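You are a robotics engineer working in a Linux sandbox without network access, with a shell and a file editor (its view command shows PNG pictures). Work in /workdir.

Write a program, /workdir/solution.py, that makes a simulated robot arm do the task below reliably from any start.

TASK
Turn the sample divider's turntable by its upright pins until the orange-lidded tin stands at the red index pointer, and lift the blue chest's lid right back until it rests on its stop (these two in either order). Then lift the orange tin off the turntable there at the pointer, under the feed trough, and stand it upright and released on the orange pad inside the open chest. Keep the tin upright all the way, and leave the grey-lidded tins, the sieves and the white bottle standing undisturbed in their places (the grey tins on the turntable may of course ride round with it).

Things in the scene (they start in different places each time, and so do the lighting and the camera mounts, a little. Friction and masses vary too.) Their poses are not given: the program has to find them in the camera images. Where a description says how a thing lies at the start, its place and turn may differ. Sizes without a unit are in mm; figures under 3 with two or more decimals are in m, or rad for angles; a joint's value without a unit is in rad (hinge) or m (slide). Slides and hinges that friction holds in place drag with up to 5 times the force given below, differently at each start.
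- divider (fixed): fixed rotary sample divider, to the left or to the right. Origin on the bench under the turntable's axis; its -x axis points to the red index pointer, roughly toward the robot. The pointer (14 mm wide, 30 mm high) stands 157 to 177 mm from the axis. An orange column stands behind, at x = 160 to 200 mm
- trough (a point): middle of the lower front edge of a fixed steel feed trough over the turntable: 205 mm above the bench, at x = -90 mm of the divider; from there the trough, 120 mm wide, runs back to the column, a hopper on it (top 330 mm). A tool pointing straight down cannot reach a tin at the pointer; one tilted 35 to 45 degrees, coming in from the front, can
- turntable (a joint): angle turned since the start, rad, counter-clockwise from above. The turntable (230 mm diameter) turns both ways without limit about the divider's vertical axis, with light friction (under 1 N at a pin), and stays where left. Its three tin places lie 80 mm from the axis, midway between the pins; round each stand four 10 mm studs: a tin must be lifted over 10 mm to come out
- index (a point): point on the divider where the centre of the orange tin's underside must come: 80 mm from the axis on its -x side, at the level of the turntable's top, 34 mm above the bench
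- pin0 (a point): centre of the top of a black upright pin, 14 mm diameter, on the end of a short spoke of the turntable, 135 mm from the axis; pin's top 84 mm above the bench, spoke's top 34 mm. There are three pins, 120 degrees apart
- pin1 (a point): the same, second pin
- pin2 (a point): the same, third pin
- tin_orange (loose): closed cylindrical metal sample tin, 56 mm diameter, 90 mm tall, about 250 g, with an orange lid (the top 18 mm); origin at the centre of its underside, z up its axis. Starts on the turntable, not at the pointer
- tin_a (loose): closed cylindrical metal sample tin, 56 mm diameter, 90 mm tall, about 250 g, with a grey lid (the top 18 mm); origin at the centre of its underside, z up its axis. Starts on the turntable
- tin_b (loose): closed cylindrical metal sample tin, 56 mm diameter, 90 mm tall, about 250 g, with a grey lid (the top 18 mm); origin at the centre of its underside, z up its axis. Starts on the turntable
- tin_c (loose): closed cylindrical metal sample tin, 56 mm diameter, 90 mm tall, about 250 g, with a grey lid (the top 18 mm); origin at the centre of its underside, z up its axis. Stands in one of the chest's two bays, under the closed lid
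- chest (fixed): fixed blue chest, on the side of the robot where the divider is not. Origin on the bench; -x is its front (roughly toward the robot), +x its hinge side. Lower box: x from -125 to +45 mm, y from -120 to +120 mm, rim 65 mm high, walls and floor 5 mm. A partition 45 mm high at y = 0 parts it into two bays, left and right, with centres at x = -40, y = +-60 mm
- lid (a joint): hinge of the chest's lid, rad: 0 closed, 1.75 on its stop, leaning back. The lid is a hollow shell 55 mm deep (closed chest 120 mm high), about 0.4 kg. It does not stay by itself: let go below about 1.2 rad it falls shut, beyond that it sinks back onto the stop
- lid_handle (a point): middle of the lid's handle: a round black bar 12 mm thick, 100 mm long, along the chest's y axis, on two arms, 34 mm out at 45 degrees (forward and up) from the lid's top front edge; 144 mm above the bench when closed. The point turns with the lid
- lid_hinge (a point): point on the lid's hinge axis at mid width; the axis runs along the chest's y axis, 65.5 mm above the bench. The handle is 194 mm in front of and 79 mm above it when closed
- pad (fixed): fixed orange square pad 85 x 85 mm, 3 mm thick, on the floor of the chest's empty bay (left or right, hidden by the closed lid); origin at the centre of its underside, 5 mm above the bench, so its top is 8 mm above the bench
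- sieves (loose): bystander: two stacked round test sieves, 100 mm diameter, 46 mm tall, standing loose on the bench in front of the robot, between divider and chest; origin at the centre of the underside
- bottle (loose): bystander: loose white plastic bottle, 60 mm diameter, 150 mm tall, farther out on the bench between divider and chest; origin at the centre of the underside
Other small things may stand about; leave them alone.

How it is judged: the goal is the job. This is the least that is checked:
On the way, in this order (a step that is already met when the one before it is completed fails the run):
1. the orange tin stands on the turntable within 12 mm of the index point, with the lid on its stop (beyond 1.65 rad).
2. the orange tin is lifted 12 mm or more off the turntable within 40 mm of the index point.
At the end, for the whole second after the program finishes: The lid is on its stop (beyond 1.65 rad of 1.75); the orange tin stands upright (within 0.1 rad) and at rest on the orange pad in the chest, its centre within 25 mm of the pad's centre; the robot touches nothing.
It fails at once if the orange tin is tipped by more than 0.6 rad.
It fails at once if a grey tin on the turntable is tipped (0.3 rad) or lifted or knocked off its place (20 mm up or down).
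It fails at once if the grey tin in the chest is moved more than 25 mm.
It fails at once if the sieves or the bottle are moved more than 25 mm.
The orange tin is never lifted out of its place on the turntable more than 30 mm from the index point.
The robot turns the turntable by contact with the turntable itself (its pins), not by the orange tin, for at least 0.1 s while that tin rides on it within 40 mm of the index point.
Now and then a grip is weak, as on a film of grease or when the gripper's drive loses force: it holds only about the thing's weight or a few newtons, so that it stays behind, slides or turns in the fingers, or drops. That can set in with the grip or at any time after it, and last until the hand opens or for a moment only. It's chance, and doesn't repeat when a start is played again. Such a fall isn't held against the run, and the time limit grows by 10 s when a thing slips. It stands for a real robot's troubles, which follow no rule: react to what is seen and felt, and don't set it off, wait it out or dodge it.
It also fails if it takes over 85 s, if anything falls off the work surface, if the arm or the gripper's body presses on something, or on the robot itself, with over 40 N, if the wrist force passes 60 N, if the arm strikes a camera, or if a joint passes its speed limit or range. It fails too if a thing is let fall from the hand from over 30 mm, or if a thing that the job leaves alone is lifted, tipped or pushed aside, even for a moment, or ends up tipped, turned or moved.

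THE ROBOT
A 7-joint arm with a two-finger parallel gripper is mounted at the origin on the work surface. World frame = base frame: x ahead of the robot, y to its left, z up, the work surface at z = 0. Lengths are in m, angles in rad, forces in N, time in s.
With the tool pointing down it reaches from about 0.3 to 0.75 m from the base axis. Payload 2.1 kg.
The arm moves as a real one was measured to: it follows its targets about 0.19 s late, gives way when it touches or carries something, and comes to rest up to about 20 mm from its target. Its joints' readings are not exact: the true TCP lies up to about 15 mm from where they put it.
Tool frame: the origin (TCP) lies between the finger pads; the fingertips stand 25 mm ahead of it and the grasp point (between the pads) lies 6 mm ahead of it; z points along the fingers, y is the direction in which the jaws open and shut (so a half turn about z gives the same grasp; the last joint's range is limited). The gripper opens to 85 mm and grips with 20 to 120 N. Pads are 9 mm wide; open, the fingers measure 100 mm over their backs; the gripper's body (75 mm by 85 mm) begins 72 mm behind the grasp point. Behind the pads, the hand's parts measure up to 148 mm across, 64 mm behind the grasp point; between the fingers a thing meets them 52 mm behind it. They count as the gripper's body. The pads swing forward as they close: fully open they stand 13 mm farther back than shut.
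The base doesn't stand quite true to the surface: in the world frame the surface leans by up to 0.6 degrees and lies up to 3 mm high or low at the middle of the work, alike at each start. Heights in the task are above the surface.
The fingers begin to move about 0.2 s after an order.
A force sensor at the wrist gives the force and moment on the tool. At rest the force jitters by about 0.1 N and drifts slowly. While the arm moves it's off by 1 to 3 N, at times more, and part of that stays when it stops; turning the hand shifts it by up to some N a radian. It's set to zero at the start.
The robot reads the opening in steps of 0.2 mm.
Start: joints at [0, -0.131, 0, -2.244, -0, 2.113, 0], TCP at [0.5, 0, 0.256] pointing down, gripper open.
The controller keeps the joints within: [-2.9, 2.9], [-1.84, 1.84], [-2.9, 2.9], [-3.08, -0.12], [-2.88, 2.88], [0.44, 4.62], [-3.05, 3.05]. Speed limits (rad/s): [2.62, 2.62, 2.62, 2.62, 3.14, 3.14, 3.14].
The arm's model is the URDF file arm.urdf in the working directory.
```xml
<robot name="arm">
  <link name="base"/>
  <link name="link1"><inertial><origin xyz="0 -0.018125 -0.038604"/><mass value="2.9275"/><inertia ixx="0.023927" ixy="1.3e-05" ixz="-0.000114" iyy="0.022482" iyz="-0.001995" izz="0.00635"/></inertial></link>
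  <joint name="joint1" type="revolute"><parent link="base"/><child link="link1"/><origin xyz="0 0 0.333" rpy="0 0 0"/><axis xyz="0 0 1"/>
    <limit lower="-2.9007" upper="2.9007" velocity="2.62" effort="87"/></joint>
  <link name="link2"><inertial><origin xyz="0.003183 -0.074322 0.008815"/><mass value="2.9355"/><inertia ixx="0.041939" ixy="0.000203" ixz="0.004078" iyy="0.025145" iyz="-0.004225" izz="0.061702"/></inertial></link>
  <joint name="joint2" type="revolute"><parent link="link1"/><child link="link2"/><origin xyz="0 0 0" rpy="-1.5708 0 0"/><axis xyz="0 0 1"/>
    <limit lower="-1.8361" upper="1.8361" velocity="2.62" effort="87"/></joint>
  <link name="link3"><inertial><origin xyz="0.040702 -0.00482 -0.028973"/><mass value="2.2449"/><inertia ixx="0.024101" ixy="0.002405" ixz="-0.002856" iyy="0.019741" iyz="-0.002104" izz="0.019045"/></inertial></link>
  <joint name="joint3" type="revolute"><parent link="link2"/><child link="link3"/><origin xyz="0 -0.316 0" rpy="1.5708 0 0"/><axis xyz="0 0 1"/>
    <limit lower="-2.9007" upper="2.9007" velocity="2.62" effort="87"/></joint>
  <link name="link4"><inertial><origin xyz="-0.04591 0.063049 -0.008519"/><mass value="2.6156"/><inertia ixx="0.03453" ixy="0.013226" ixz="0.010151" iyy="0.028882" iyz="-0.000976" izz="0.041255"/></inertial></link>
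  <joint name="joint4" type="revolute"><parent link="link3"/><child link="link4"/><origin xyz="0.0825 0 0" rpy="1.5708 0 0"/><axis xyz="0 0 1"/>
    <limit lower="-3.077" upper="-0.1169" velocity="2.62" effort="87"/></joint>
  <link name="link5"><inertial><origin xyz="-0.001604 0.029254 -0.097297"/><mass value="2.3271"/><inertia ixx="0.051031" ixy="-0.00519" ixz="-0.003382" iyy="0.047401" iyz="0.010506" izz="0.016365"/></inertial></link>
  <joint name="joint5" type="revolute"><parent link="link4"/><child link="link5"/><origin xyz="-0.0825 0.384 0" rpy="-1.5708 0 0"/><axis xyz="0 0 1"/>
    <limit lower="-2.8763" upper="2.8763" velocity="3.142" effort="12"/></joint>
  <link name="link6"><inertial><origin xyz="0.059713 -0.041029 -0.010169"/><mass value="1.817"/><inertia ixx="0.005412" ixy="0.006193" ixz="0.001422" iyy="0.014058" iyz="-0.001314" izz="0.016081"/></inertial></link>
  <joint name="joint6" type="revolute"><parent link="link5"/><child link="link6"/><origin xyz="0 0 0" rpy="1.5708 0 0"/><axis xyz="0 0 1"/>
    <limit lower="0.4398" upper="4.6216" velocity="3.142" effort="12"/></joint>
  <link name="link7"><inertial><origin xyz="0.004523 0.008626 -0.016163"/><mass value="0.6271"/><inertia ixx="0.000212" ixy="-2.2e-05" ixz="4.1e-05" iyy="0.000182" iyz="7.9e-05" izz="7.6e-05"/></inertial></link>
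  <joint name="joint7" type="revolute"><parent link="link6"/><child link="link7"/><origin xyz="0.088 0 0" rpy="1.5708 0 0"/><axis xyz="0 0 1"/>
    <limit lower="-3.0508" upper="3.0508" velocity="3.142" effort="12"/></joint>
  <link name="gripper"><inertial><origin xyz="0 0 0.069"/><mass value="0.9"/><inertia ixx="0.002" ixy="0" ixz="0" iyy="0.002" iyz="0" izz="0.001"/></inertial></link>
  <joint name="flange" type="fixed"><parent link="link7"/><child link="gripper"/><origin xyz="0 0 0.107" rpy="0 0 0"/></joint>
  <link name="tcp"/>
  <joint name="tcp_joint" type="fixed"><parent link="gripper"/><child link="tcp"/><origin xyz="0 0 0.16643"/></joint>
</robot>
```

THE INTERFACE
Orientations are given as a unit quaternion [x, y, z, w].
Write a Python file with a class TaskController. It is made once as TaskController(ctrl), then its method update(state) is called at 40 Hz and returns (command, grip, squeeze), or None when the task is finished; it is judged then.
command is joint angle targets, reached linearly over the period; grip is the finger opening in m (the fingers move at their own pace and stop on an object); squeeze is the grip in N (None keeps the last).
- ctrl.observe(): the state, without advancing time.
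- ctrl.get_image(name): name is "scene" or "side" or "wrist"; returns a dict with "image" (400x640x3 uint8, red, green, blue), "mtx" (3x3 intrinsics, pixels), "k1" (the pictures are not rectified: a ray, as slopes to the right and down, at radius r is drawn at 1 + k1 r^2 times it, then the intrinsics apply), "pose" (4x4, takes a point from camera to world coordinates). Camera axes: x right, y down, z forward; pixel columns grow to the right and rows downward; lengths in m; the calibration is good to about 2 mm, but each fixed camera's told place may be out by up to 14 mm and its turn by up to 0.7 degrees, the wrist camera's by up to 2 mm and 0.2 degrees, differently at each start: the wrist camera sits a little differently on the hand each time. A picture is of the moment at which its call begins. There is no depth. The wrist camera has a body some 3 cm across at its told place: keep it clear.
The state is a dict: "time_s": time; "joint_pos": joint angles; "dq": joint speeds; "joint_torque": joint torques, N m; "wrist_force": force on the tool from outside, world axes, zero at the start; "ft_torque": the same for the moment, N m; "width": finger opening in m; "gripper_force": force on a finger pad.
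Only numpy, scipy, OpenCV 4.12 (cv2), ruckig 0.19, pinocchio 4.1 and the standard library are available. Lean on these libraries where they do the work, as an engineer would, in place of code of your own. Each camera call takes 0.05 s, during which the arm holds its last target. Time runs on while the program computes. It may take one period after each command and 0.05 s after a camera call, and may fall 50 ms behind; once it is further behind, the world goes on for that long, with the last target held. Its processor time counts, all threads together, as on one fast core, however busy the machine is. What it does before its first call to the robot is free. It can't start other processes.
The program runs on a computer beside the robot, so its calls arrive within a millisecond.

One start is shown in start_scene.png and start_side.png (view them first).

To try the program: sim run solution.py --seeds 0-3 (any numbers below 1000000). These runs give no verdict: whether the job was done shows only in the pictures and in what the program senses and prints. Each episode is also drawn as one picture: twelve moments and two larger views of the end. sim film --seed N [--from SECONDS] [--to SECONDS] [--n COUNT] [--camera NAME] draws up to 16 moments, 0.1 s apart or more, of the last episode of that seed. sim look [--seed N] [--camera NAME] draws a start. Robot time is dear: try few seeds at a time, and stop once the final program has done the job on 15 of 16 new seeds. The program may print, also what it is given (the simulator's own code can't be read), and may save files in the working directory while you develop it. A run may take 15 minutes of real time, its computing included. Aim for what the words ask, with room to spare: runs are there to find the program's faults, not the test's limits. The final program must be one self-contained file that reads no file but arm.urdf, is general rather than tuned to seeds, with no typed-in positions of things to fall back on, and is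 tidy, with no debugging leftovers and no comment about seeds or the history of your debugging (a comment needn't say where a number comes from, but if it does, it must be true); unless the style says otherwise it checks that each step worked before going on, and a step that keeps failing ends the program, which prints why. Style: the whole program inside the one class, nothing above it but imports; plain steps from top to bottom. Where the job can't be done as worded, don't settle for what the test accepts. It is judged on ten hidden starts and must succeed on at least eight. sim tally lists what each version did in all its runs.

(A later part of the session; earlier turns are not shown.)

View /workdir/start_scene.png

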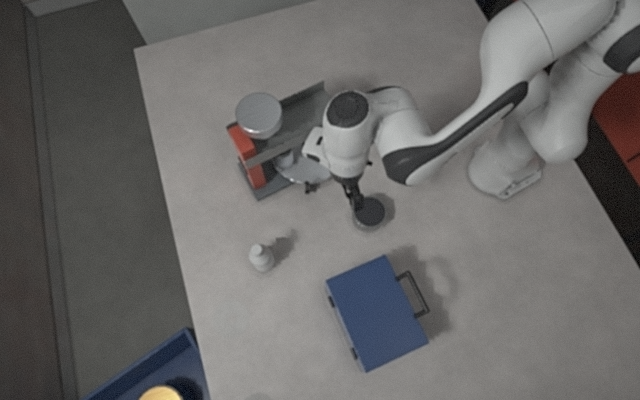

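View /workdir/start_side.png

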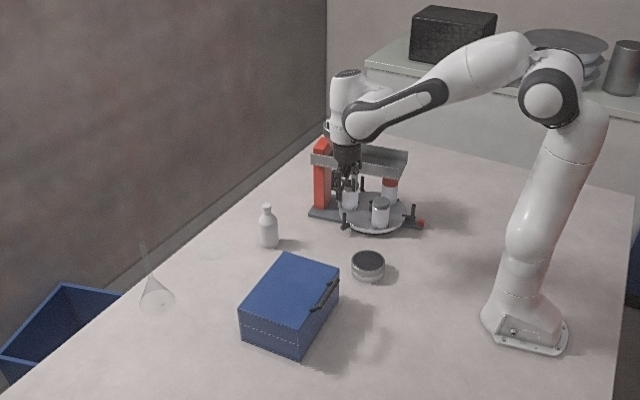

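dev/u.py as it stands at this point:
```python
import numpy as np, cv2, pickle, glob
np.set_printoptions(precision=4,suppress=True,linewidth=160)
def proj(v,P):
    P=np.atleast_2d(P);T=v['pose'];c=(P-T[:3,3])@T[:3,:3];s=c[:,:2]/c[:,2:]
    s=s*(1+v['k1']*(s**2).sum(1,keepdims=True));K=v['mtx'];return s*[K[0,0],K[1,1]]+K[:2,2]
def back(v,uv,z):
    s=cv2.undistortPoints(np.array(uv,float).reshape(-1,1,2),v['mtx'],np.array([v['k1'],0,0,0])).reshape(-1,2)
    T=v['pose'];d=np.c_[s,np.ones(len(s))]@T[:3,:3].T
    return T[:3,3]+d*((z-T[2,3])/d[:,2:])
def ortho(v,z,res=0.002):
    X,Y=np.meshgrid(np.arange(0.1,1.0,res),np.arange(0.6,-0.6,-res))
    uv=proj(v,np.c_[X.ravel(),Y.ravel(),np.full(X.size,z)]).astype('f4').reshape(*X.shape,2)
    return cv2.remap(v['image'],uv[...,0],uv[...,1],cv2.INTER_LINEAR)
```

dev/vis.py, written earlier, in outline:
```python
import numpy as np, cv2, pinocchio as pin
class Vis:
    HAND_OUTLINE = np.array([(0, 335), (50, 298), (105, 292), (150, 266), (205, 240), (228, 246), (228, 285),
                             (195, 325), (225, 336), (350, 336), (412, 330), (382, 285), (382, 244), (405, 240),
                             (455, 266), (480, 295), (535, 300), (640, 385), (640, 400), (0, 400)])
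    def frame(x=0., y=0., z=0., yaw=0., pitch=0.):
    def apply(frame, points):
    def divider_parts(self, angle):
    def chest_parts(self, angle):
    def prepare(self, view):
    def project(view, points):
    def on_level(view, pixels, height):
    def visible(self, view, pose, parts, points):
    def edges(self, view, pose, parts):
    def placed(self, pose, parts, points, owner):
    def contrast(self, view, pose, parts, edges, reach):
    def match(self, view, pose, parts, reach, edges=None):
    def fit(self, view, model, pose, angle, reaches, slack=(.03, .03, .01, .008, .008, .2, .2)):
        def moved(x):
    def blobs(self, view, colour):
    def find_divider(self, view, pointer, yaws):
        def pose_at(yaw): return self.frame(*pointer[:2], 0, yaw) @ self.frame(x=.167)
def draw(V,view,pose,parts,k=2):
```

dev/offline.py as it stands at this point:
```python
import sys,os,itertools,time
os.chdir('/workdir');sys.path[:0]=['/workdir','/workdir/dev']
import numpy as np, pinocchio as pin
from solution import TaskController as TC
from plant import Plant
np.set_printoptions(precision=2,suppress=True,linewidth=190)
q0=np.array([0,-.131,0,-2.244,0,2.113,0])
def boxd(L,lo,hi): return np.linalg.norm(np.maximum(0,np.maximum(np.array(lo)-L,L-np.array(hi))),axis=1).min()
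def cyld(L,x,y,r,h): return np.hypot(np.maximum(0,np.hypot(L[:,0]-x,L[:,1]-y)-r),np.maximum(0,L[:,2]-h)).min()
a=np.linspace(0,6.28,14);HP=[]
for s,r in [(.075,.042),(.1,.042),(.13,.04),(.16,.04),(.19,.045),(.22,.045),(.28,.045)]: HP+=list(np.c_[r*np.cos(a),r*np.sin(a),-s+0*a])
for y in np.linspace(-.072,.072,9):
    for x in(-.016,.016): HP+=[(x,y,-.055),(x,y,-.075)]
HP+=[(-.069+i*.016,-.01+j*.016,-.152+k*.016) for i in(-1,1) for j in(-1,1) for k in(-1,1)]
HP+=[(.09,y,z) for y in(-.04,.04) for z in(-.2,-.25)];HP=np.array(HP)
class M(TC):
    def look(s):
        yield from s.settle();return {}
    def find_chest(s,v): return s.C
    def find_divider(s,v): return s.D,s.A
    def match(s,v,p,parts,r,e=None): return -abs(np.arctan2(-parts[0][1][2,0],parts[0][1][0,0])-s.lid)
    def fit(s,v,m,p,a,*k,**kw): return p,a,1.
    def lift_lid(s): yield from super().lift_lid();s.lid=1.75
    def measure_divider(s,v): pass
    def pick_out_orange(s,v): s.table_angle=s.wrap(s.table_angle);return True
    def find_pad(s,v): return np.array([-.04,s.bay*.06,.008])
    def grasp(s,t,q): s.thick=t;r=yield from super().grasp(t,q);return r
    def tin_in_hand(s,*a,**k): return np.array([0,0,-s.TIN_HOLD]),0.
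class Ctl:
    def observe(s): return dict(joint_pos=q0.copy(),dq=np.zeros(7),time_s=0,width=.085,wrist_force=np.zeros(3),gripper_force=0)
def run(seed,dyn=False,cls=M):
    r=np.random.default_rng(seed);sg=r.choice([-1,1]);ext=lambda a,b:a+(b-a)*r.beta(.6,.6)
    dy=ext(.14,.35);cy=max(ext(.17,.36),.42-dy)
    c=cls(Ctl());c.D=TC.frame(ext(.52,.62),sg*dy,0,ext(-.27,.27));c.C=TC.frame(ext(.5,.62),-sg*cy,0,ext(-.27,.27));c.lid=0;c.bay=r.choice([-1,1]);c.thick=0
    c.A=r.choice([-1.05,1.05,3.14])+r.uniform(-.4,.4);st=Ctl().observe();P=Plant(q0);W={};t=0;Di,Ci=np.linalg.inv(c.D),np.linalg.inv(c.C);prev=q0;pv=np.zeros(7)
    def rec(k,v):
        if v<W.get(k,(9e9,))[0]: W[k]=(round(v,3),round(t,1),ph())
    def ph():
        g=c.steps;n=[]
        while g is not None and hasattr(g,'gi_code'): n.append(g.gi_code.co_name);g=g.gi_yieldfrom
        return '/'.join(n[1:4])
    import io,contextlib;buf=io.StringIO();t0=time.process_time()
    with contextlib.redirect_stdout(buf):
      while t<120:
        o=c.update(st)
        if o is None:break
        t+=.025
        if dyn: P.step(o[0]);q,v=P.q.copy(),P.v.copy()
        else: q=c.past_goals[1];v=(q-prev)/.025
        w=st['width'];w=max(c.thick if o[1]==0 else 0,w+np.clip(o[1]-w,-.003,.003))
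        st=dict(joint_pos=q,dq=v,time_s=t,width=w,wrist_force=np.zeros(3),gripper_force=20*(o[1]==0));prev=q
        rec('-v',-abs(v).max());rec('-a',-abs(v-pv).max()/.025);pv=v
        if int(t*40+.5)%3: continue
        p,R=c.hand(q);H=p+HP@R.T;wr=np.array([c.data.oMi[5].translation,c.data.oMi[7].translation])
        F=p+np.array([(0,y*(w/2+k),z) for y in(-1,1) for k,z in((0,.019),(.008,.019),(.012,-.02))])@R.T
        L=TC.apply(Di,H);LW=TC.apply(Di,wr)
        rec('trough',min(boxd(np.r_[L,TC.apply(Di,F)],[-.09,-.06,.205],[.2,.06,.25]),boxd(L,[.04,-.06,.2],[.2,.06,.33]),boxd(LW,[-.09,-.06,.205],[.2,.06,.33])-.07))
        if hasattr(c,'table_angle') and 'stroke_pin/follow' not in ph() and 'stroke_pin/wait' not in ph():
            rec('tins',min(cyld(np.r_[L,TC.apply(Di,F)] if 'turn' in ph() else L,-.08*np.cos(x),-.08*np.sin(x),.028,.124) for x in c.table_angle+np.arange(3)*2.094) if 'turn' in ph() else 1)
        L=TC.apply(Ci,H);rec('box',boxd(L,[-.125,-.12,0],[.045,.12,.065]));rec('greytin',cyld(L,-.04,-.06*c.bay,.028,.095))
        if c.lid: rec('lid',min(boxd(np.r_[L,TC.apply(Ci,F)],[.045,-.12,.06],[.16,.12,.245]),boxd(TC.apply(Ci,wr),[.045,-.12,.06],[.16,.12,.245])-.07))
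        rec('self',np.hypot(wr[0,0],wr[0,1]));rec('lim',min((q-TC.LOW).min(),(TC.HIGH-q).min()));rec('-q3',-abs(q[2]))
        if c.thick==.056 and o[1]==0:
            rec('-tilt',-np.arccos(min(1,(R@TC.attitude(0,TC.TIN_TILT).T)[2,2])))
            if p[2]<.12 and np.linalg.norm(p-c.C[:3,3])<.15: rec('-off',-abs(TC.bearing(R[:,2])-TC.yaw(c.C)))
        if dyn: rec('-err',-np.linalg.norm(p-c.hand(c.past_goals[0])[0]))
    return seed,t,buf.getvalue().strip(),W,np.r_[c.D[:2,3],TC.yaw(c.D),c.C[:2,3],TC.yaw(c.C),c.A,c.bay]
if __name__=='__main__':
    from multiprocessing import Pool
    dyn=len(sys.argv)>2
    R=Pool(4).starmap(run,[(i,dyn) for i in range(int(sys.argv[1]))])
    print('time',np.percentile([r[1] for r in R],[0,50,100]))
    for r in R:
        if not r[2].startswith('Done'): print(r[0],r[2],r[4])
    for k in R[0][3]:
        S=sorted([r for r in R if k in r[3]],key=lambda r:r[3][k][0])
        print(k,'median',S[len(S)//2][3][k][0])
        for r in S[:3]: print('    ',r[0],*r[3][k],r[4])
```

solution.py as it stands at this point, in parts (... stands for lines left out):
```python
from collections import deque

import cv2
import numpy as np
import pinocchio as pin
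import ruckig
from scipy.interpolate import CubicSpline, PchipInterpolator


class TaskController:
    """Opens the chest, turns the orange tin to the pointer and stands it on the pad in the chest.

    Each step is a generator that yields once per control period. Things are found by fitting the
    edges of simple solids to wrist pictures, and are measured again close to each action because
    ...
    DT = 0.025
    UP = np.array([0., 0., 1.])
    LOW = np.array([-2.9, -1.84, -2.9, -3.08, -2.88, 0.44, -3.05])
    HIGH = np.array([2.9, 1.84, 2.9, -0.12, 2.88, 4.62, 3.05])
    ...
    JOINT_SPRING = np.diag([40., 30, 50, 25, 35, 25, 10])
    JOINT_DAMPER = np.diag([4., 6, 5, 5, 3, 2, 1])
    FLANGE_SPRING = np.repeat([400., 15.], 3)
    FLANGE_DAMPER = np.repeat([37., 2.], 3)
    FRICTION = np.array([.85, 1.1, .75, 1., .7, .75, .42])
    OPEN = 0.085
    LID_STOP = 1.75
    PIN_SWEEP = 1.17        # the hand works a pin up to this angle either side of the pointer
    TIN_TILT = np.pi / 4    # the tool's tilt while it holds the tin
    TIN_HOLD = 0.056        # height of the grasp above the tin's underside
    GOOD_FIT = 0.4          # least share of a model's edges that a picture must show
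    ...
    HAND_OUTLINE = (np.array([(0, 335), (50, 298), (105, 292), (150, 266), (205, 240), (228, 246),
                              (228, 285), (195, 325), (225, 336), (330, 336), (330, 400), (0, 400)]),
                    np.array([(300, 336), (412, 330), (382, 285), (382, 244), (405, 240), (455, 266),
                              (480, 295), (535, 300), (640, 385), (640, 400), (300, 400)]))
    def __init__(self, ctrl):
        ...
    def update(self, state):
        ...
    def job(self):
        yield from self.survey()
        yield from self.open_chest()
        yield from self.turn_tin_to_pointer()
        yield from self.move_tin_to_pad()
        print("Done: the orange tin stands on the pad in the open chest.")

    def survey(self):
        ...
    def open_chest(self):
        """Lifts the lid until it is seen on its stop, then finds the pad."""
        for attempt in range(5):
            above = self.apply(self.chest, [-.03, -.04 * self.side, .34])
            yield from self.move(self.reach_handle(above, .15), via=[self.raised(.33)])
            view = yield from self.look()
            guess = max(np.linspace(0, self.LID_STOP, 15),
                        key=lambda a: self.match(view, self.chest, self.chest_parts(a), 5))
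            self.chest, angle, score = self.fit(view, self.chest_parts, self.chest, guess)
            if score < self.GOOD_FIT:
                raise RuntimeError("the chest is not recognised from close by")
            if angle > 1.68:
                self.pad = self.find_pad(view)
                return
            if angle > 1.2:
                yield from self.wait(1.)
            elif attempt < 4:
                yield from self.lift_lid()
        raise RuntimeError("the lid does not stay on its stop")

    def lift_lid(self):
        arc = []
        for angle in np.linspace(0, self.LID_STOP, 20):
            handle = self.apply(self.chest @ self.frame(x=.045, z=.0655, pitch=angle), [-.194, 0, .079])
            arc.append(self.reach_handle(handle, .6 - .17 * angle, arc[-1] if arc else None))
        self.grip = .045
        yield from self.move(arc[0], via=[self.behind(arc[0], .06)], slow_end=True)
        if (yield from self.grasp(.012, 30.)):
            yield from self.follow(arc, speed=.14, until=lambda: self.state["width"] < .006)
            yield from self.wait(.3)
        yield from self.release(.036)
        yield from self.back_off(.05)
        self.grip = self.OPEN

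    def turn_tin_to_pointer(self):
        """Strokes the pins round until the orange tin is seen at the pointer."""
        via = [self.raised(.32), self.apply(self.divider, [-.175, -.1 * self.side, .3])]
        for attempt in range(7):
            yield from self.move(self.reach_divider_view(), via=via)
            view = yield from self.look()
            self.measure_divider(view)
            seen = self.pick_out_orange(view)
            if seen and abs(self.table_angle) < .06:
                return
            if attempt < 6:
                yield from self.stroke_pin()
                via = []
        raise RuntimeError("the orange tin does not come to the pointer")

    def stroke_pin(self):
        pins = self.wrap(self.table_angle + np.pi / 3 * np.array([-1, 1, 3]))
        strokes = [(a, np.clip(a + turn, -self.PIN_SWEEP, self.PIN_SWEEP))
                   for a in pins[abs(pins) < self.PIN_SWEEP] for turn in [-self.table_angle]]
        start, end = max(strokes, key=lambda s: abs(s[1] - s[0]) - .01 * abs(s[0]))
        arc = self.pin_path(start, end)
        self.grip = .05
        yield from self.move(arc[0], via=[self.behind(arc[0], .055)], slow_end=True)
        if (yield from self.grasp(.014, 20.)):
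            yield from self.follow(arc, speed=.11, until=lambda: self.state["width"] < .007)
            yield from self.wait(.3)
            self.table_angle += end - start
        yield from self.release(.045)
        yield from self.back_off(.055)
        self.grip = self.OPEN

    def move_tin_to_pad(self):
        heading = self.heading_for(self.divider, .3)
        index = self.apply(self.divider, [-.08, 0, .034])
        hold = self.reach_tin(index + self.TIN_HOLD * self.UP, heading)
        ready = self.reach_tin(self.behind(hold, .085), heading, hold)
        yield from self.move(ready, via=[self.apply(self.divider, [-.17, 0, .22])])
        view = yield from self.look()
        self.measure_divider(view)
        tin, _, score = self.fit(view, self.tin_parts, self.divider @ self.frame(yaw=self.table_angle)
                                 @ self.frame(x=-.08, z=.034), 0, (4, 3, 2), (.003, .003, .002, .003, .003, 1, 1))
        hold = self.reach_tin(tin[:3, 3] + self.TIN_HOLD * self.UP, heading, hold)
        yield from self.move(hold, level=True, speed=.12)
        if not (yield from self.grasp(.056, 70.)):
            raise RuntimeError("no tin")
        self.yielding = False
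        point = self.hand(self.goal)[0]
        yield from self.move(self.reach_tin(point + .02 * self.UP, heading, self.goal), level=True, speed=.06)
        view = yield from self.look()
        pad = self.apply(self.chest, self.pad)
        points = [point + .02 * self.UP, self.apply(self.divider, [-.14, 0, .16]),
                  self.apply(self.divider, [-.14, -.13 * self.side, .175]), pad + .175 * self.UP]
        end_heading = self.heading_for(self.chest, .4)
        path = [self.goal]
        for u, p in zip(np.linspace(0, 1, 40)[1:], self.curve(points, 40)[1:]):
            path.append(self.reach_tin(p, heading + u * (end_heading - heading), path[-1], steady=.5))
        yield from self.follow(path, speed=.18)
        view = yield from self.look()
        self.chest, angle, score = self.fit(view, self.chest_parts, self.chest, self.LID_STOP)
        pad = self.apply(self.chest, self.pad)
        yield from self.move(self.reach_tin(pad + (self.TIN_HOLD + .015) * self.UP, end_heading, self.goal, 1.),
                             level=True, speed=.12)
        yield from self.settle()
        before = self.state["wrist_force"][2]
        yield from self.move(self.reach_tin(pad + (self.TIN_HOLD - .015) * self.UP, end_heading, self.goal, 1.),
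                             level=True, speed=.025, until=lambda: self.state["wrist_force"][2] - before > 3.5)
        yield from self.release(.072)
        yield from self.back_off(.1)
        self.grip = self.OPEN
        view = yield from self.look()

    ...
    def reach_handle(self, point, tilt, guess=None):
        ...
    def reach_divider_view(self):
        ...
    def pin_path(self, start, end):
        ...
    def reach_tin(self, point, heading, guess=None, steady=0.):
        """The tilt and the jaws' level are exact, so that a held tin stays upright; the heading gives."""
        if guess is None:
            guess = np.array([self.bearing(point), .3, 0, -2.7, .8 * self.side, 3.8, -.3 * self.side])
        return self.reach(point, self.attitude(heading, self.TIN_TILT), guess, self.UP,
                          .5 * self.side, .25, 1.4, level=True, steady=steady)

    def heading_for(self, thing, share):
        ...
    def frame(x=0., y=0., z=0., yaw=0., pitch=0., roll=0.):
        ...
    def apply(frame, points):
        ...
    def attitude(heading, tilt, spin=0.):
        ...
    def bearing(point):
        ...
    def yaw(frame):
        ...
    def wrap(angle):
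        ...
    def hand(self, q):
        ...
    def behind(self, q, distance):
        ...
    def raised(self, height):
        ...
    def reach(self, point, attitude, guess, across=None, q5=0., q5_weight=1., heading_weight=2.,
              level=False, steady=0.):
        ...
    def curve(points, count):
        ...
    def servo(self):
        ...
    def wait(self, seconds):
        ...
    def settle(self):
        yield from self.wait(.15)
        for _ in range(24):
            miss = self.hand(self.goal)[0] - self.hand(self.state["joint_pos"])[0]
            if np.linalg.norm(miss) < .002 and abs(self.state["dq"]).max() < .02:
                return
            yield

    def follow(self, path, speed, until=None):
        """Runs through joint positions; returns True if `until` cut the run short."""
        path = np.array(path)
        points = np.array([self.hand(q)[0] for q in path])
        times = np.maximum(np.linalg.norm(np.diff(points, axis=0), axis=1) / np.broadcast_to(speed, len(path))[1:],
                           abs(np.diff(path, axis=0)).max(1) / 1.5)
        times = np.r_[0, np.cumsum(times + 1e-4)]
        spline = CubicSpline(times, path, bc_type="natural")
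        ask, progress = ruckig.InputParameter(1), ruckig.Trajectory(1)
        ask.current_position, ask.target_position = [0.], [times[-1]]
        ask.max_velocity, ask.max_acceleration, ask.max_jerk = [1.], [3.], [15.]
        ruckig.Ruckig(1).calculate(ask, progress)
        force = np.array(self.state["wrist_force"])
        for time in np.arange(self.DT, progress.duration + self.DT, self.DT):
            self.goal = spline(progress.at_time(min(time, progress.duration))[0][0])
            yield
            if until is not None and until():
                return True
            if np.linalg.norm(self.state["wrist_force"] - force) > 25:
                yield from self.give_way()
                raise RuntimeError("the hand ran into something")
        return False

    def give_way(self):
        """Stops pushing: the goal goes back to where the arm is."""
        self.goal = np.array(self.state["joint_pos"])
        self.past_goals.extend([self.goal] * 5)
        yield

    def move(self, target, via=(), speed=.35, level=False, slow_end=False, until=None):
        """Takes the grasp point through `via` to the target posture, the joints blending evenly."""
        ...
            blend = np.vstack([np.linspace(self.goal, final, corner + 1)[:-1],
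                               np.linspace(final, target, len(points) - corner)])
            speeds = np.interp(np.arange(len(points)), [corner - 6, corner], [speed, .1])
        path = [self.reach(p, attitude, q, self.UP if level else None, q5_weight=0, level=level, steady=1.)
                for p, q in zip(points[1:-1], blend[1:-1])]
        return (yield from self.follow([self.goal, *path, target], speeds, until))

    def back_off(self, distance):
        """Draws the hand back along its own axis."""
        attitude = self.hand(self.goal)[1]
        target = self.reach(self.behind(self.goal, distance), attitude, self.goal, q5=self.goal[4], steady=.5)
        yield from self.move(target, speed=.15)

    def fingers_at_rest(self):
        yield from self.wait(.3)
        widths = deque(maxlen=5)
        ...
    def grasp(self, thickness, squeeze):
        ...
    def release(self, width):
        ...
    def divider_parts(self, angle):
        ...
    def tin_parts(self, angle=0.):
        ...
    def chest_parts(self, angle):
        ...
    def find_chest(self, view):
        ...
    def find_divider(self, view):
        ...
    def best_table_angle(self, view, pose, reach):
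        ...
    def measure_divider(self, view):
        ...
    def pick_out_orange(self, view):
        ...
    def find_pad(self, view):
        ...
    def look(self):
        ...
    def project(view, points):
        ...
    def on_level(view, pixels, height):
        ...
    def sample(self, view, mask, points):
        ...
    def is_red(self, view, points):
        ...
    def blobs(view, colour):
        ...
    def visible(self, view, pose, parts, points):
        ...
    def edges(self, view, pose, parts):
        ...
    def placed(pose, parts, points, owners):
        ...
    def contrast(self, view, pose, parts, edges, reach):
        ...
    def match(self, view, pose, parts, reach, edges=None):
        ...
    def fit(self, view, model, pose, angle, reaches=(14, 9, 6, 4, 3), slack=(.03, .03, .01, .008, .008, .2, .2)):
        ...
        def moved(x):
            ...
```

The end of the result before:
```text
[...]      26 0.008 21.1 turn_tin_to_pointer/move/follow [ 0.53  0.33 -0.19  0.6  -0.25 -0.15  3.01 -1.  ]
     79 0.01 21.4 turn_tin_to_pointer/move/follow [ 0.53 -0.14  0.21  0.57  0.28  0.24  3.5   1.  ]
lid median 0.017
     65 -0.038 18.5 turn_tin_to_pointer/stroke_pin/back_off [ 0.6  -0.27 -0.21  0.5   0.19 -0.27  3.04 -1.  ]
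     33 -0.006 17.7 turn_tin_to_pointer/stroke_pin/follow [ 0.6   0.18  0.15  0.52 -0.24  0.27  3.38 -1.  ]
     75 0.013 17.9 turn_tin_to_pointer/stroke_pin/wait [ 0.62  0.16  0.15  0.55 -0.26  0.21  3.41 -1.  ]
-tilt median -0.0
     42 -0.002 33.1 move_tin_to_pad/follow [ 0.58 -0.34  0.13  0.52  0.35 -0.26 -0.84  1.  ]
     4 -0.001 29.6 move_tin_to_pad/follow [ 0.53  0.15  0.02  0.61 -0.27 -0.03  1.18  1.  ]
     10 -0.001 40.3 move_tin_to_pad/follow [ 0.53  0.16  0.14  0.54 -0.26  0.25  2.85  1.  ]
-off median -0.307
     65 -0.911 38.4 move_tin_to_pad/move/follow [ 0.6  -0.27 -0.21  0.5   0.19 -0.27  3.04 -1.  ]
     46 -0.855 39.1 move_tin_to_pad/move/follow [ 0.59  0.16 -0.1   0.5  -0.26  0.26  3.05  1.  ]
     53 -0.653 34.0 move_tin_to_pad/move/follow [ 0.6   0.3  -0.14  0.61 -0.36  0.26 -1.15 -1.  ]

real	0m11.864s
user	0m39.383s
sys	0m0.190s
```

```bash
cd /workdir; cat > dev/ed.py <<'E'
import re
def sub(a,b,f='/workdir/solution.py'):
    s=open(f).read();assert s.count(a)==1,(s.count(a),a);open(f,'w').write(s.replace(a,b))
def method(name,new,f='/workdir/solution.py'):
    s=open(f).read();m=re.search(r'    def %s\(.*?(?=\n    (def |@|# ---)|\Z)'%name,s,re.S);assert m,name
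    open(f,'w').write(s[:m.start()]+new.strip('\n')+'\n'+s[m.end():] if new else s[:m.start()]+s[m.end()+1:])
E
cat > dev/e1.py <<'E'
from ed import *
sub("""        yield from self.open_chest()
        yield from self.turn_tin_to_pointer()
""","""        yield from self.turn_tin_to_pointer()
        yield from self.open_chest()
""")
sub("from scipy.interpolate import CubicSpline, PchipInterpolator","from scipy.interpolate import CubicSpline, PchipInterpolator\nfrom scipy.ndimage import gaussian_filter1d, maximum_filter1d")
sub("""            above = self.apply(self.chest, [-.03, -.04 * self.side, .34])
            yield from self.move(self.reach_handle(above, .15), via=[self.raised(.33)])
""","""            above = self.apply(self.chest, [-.03, -.04 * self.side, .34])
            via = self.raised(.33) if attempt else self.apply(self.divider, [-.175, -.06 * self.side, .3])
            yield from self.move(self.reach_handle(above, .15), via=[via])
""")
sub("yield from self.move(arc[0], via=[self.behind(arc[0], .06)], slow_end=True)","yield from self.approach(arc[0], .06)")
sub("yield from self.move(arc[0], via=[self.behind(arc[0], .055)], slow_end=True)","yield from self.approach(arc[0], .055, [self.outside_table(start / 2)])")
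sub("""        via = [self.raised(.32), self.apply(self.divider, [-.175, -.1 * self.side, .3])]
""","""        via = [self.apply(self.divider, [-.185, -.03 * self.side, .32])]
""")
sub("""                yield from self.stroke_pin()
                via = []
""","""                via = [self.outside_table((yield from self.stroke_pin()) / 2)]
""")
sub("""        yield from self.back_off(.055)
        self.grip = self.OPEN
""","""        yield from self.back_off(.055)
        self.grip = self.OPEN
        return end

    def outside_table(self, angle):
        return self.apply(self.divider @ self.frame(yaw=angle), [-.185, 0, .15])
""")
sub("via=[self.apply(self.divider, [-.17, 0, .22])])","via=[self.apply(self.divider, [-.16, -.12 * self.side, .3]),\n                                         self.apply(self.divider, [-.165, -.02 * self.side, .21])])")
sub("self.heading_for(self.chest, .4)","self.heading_for(self.chest, .15)")
sub("""        yield from self.back_off(.1)
""","""        yield from self.move(self.shifted(self.goal, self.raised(.16)), speed=.12)
""")
sub(".5 * self.side, .25, 1.4,","0., .2, 1.4,")
method('follow','''
    def follow(self, path, speed, until=None):
        """Runs through joint positions, slower in bends; returns True if `until` cut the run short."""
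        spline = CubicSpline(np.linspace(0, 1, len(path)), path, bc_type="natural")
        shares = np.linspace(0, 1, 61)
        points = np.array([self.hand(q)[0] for q in spline(shares)])
        pace = np.max([np.linalg.norm(np.gradient(points, shares, axis=0), axis=1) / speed,
                       abs(spline(shares, 1)).max(1) / 1.3, np.sqrt(abs(spline(shares, 2)).max(1) / 3)], 0)
        pace = gaussian_filter1d(maximum_filter1d(pace, 7), 3) + 1e-3
        times = np.r_[0, np.cumsum(pace[1:] + pace[:-1]) / 120]
        share_at = PchipInterpolator(times, shares)
        ask, progress = ruckig.InputParameter(1), ruckig.Trajectory(1)
        ask.current_position, ask.target_position = [0.], [times[-1]]
        ask.max_velocity, ask.max_acceleration, ask.max_jerk = [1.], [2.5], [12.]
        ruckig.Ruckig(1).calculate(ask, progress)
        force = np.array(self.state["wrist_force"])
        for time in np.arange(self.DT, progress.duration + self.DT, self.DT):
            self.goal = spline(share_at(progress.at_time(min(time, progress.duration))[0][0]))
            yield
            if until is not None and until():
                return True
            if np.linalg.norm(self.state["wrist_force"] - force) > 25:
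                yield from self.give_way()
                raise RuntimeError("the hand ran into something")
        return False
''')
method('move','''
    def move(self, target, via=(), speed=.35, level=False, until=None):
        """Takes the grasp point through `via` to the target posture, the joints blending evenly."""
        start, attitude = self.hand(self.goal)
        points = self.curve([start, *via, self.hand(target)[0]], 20 if len(via) else 8)
        blend = np.linspace(self.goal, target, len(points))
        path = [self.reach(p, attitude, q, self.UP if level else None, q5_weight=0, level=level, steady=1.)
                for p, q in zip(points[1:-1], blend[1:-1])]
        return (yield from self.follow([self.goal, *path, target], speed, until))

    def shifted(self, q, point):
        """The posture like q, with the grasp point moved."""
        return self.reach(point, self.hand(q)[1], q, q5=q[4], steady=.5)

    def approach(self, target, distance, via=()):
        """Comes up behind the target and goes in along the hand's axis."""
        yield from self.move(self.shifted(target, self.behind(target, distance)), via)
        yield from self.move(target, speed=.1)
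''')
method('back_off','''
    def back_off(self, distance):
        yield from self.move(self.shifted(self.goal, self.behind(self.goal, distance)), speed=.12)
''')
E
cd dev; python3 e1.py; cd ..; export OMP_NUM_THREADS=1; python3 dev/offline.py 120
cat > dev/t2.py <<'E'
import sys,os,time
os.chdir('/workdir');sys.path[:0]=['/workdir','/workdir/dev']
from u import *
from solution import TaskController as TC
from vis import draw,desc
class Ct:
    def observe(s): return dict(joint_pos=np.zeros(7),dq=np.zeros(7),width=.085)
def prep(c,v,w=.085):
    c.state['width']=w;c.ctrl.get_image=lambda n:dict(v);c.settle=lambda:iter(())
    try: next(c.look())
    except StopIteration as e: return e.value
c=TC(Ct())
if __name__=='__main__':
  for f in sorted(glob.glob('dev/g_*')):
    v=prep(c,pickle.load(open(f,'rb'))['wrist']);t=time.time();C=c.find_chest(v);t1=time.time()
    if C is None: print('none');continue
    c.side=-np.sign(C[1,3]);D,a=c.find_divider(v)
    print(desc(C,0,c.match(v,C,c.chest_parts(0),0)),'|',D is not None and desc(D,a,c.match(v,D,c.divider_parts(a),0)),round(t1-t,2),round(time.time()-t1,2))
E
python3 dev/t2.py
```

```text
time [40.95 50.55 73.1 ]
-v median -1.44
     42 -1.653 42.9 move_tin_to_pad/follow [ 0.58 -0.34  0.13  0.52  0.35 -0.26 -0.84  1.  ]
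     107 -1.634 47.0 move_tin_to_pad/follow [ 0.53 -0.24  0.21  0.61  0.3  -0.25 -1.23  1.  ]
     22 -1.624 37.3 move_tin_to_pad/follow [ 0.62  0.31 -0.02  0.5  -0.29  0.09  0.99 -1.  ]
-a median -4.358
     86 -7.407 9.5 turn_tin_to_pointer/stroke_pin/approach [ 0.53  0.16  0.16  0.55 -0.27  0.21  1.26  1.  ]
     115 -7.303 7.9 turn_tin_to_pointer/stroke_pin/approach [ 0.53  0.25  0.13  0.6  -0.36 -0.18 -1.11  1.  ]
     49 -6.881 6.9 turn_tin_to_pointer/stroke_pin/approach [ 0.52 -0.28 -0.25  0.58  0.26  0.27  1.28 -1.  ]
trough median 0.018
     119 0.0 42.0 move_tin_to_pad/move/follow [ 0.52 -0.15  0.25  0.61  0.27  0.02  0.75  1.  ]
     14 0.001 40.4 move_tin_to_pad/move/follow [ 0.52 -0.19  0.13  0.59  0.3  -0.09 -1.01  1.  ]
     79 0.001 51.2 move_tin_to_pad/move/follow [ 0.53 -0.14  0.21  0.57  0.28  0.24  3.5   1.  ]
box median 0.008
     0 0.008 42.1 move_tin_to_pad/move/follow [ 0.58  0.34 -0.27  0.5  -0.17 -0.23 -1.21  1.  ]
     1 0.008 41.2 move_tin_to_pad/move/follow [ 0.56 -0.34 -0.27  0.58  0.22  0.18 -1.34  1.  ]
     2 0.008 53.1 move_tin_to_pad/move/follow [ 0.61  0.17 -0.24  0.57 -0.25 -0.19  3.08 -1.  ]
greytin median 0.028
     21 0.02 48.7 move_tin_to_pad/move/follow [ 0.52 -0.23  0.21  0.51  0.19  0.2  -0.69  1.  ]
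     42 0.021 50.0 move_tin_to_pad/move/follow [ 0.58 -0.34  0.13  0.52  0.35 -0.26 -0.84  1.  ]
     53 0.021 47.2 move_tin_to_pad/move/follow [ 0.6   0.3  -0.14  0.61 -0.36  0.26 -1.15 -1.  ]
self median 0.214
     31 0.188 34.5 move_tin_to_pad/move/follow [ 0.56  0.14 -0.14  0.53 -0.28 -0.19 -1.43  1.  ]
     72 0.19 36.6 move_tin_to_pad/move/follow [ 0.55  0.14 -0.24  0.53 -0.28 -0.03 -0.83  1.  ]
     38 0.192 28.7 move_tin_to_pad/move/follow [ 0.58 -0.17  0.21  0.5   0.25  0.11 -1.13 -1.  ]
lim median 0.157
     65 0.098 50.8 move_tin_to_pad/look/settle [ 0.6  -0.27 -0.21  0.5   0.19 -0.27  3.04 -1.  ]
     10 0.138 64.3 move_tin_to_pad/follow [ 0.53  0.16  0.14  0.54 -0.26  0.25  2.85  1.  ]
     46 0.141 49.0 move_tin_to_pad/move/follow [ 0.59  0.16 -0.1   0.5  -0.26  0.26  3.05  1.  ]
-q3 median -0.279
     4 -0.469 23.9 open_chest/move/follow [ 0.53  0.15  0.02  0.61 -0.27 -0.03  1.18  1.  ]
     119 -0.464 22.5 open_chest/move/follow [ 0.52 -0.15  0.25  0.61  0.27  0.02  0.75  1.  ]
     83 -0.457 23.1 open_chest/move/follow [ 0.53  0.14  0.02  0.57 -0.28 -0.05 -1.03 -1.  ]
tins median 0.05
     12 0.037 9.8 turn_tin_to_pointer/stroke_pin/back_off [ 0.53  0.34 -0.25  0.62 -0.22  0.24  3.07 -1.  ]
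     26 0.041 9.7 turn_tin_to_pointer/stroke_pin/back_off [ 0.53  0.33 -0.19  0.6  -0.25 -0.15  3.01 -1.  ]
     67 0.044 10.1 turn_tin_to_pointer/stroke_pin/release [ 0.58  0.16  0.22  0.61 -0.26 -0.27  3.51 -1.  ]
lid median 0.017
     92 0.006 36.4 move_tin_to_pad/follow [ 0.62 -0.16 -0.27  0.51  0.36 -0.17  1.02  1.  ]
     0 0.017 23.8 open_chest/move/follow [ 0.58  0.34 -0.27  0.5  -0.17 -0.23 -1.21  1.  ]
     1 0.017 24.0 open_chest/move/follow [ 0.56 -0.34 -0.27  0.58  0.22  0.18 -1.34  1.  ]
-tilt median -0.001
     42 -0.019 42.8 move_tin_to_pad/follow [ 0.58 -0.34  0.13  0.52  0.35 -0.26 -0.84  1.  ]
     102 -0.019 51.2 move_tin_to_pad/follow [ 0.54 -0.18 -0.21  0.51  0.32 -0.26  0.75 -1.  ]
     71 -0.016 50.1 move_tin_to_pad/follow [ 0.52  0.21 -0.19  0.5  -0.34  0.04  1.38 -1.  ]
-off median -0.066
     65 -0.903 45.7 move_tin_to_pad/move/follow [ 0.6  -0.27 -0.21  0.5   0.19 -0.27  3.04 -1.  ]
     93 -0.828 43.8 move_tin_to_pad/move/follow [ 0.52  0.26 -0.12  0.5  -0.23  0.22 -0.7   1.  ]
     46 -0.787 50.1 move_tin_to_pad/move/follow [ 0.59  0.16 -0.1   0.5  -0.26  0.26  3.05  1.  ]
none
[ 514.5 -236.9    9.7] rpy [-0.005 -0.003  0.031] ang 0.000 score 0.58 | [543.3 247.7  -1.2] rpy [-0.005 -0.011 -0.199] ang -0.776 score 0.66 0.28 1.04
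[ 568.1 -205.    -6.3] rpy [ 0.    -0.002 -0.122] ang 0.000 score 0.50 | False 0.25 0.0
[494.1 234.1  -2.8] rpy [-0.006 -0.003 -0.21 ] ang 0.000 score 0.64 | [ 528.5 -245.     8.1] rpy [-0.003 -0.004 -0.142] ang -1.077 score 0.63 0.18 0.44
[621.5 162.4   0.4] rpy [ 0.001  0.    -0.173] ang 0.000 score 0.55 | [ 530.2 -263.7    3.6] rpy [-0.002  0.002 -0.012] ang -1.090 score 0.57 0.34 0.54
none
[ 558.5 -259.5   -2.8] rpy [-0.001 -0.002 -0.094] ang 0.000 score 0.52 | [581.8 101.7   0.1] rpy [-0.008 -0.006 -0.076] ang 0.620 score 0.67 0.26 0.47
[ 602.8 -249.     1.7] rpy [ 0.001 -0.001 -0.113] ang 0.000 score 0.56 | [576.5 204.9  -0.6] rpy [-0.01  -0.005  0.094] ang 0.763 score 0.65 0.19 0.44
[586.1 187.7   3.2] rpy [-0.003  0.005  0.095] ang 0.000 score 0.50 | [ 830.5 -177.7    0.2] rpy [-0.     0.    -0.286] ang -0.963 score 0.65 0.22 0.66
[641.  161.8  -0.4] rpy [ 0.001 -0.011  0.138] ang 0.000 score 0.70 | [ 548.9 -301.7    9.1] rpy [-0.001 -0.001  0.066] ang 0.644 score 0.55 0.23 0.45
none
[ 513.3 -266.2    8.4] rpy [-0.004 -0.011 -0.19 ] ang 0.000 score 0.72 | [469.2 319.2  -1. ] rpy [ 0.002 -0.011 -0.22 ] ang -0.920 score 0.64 0.23 0.43
```

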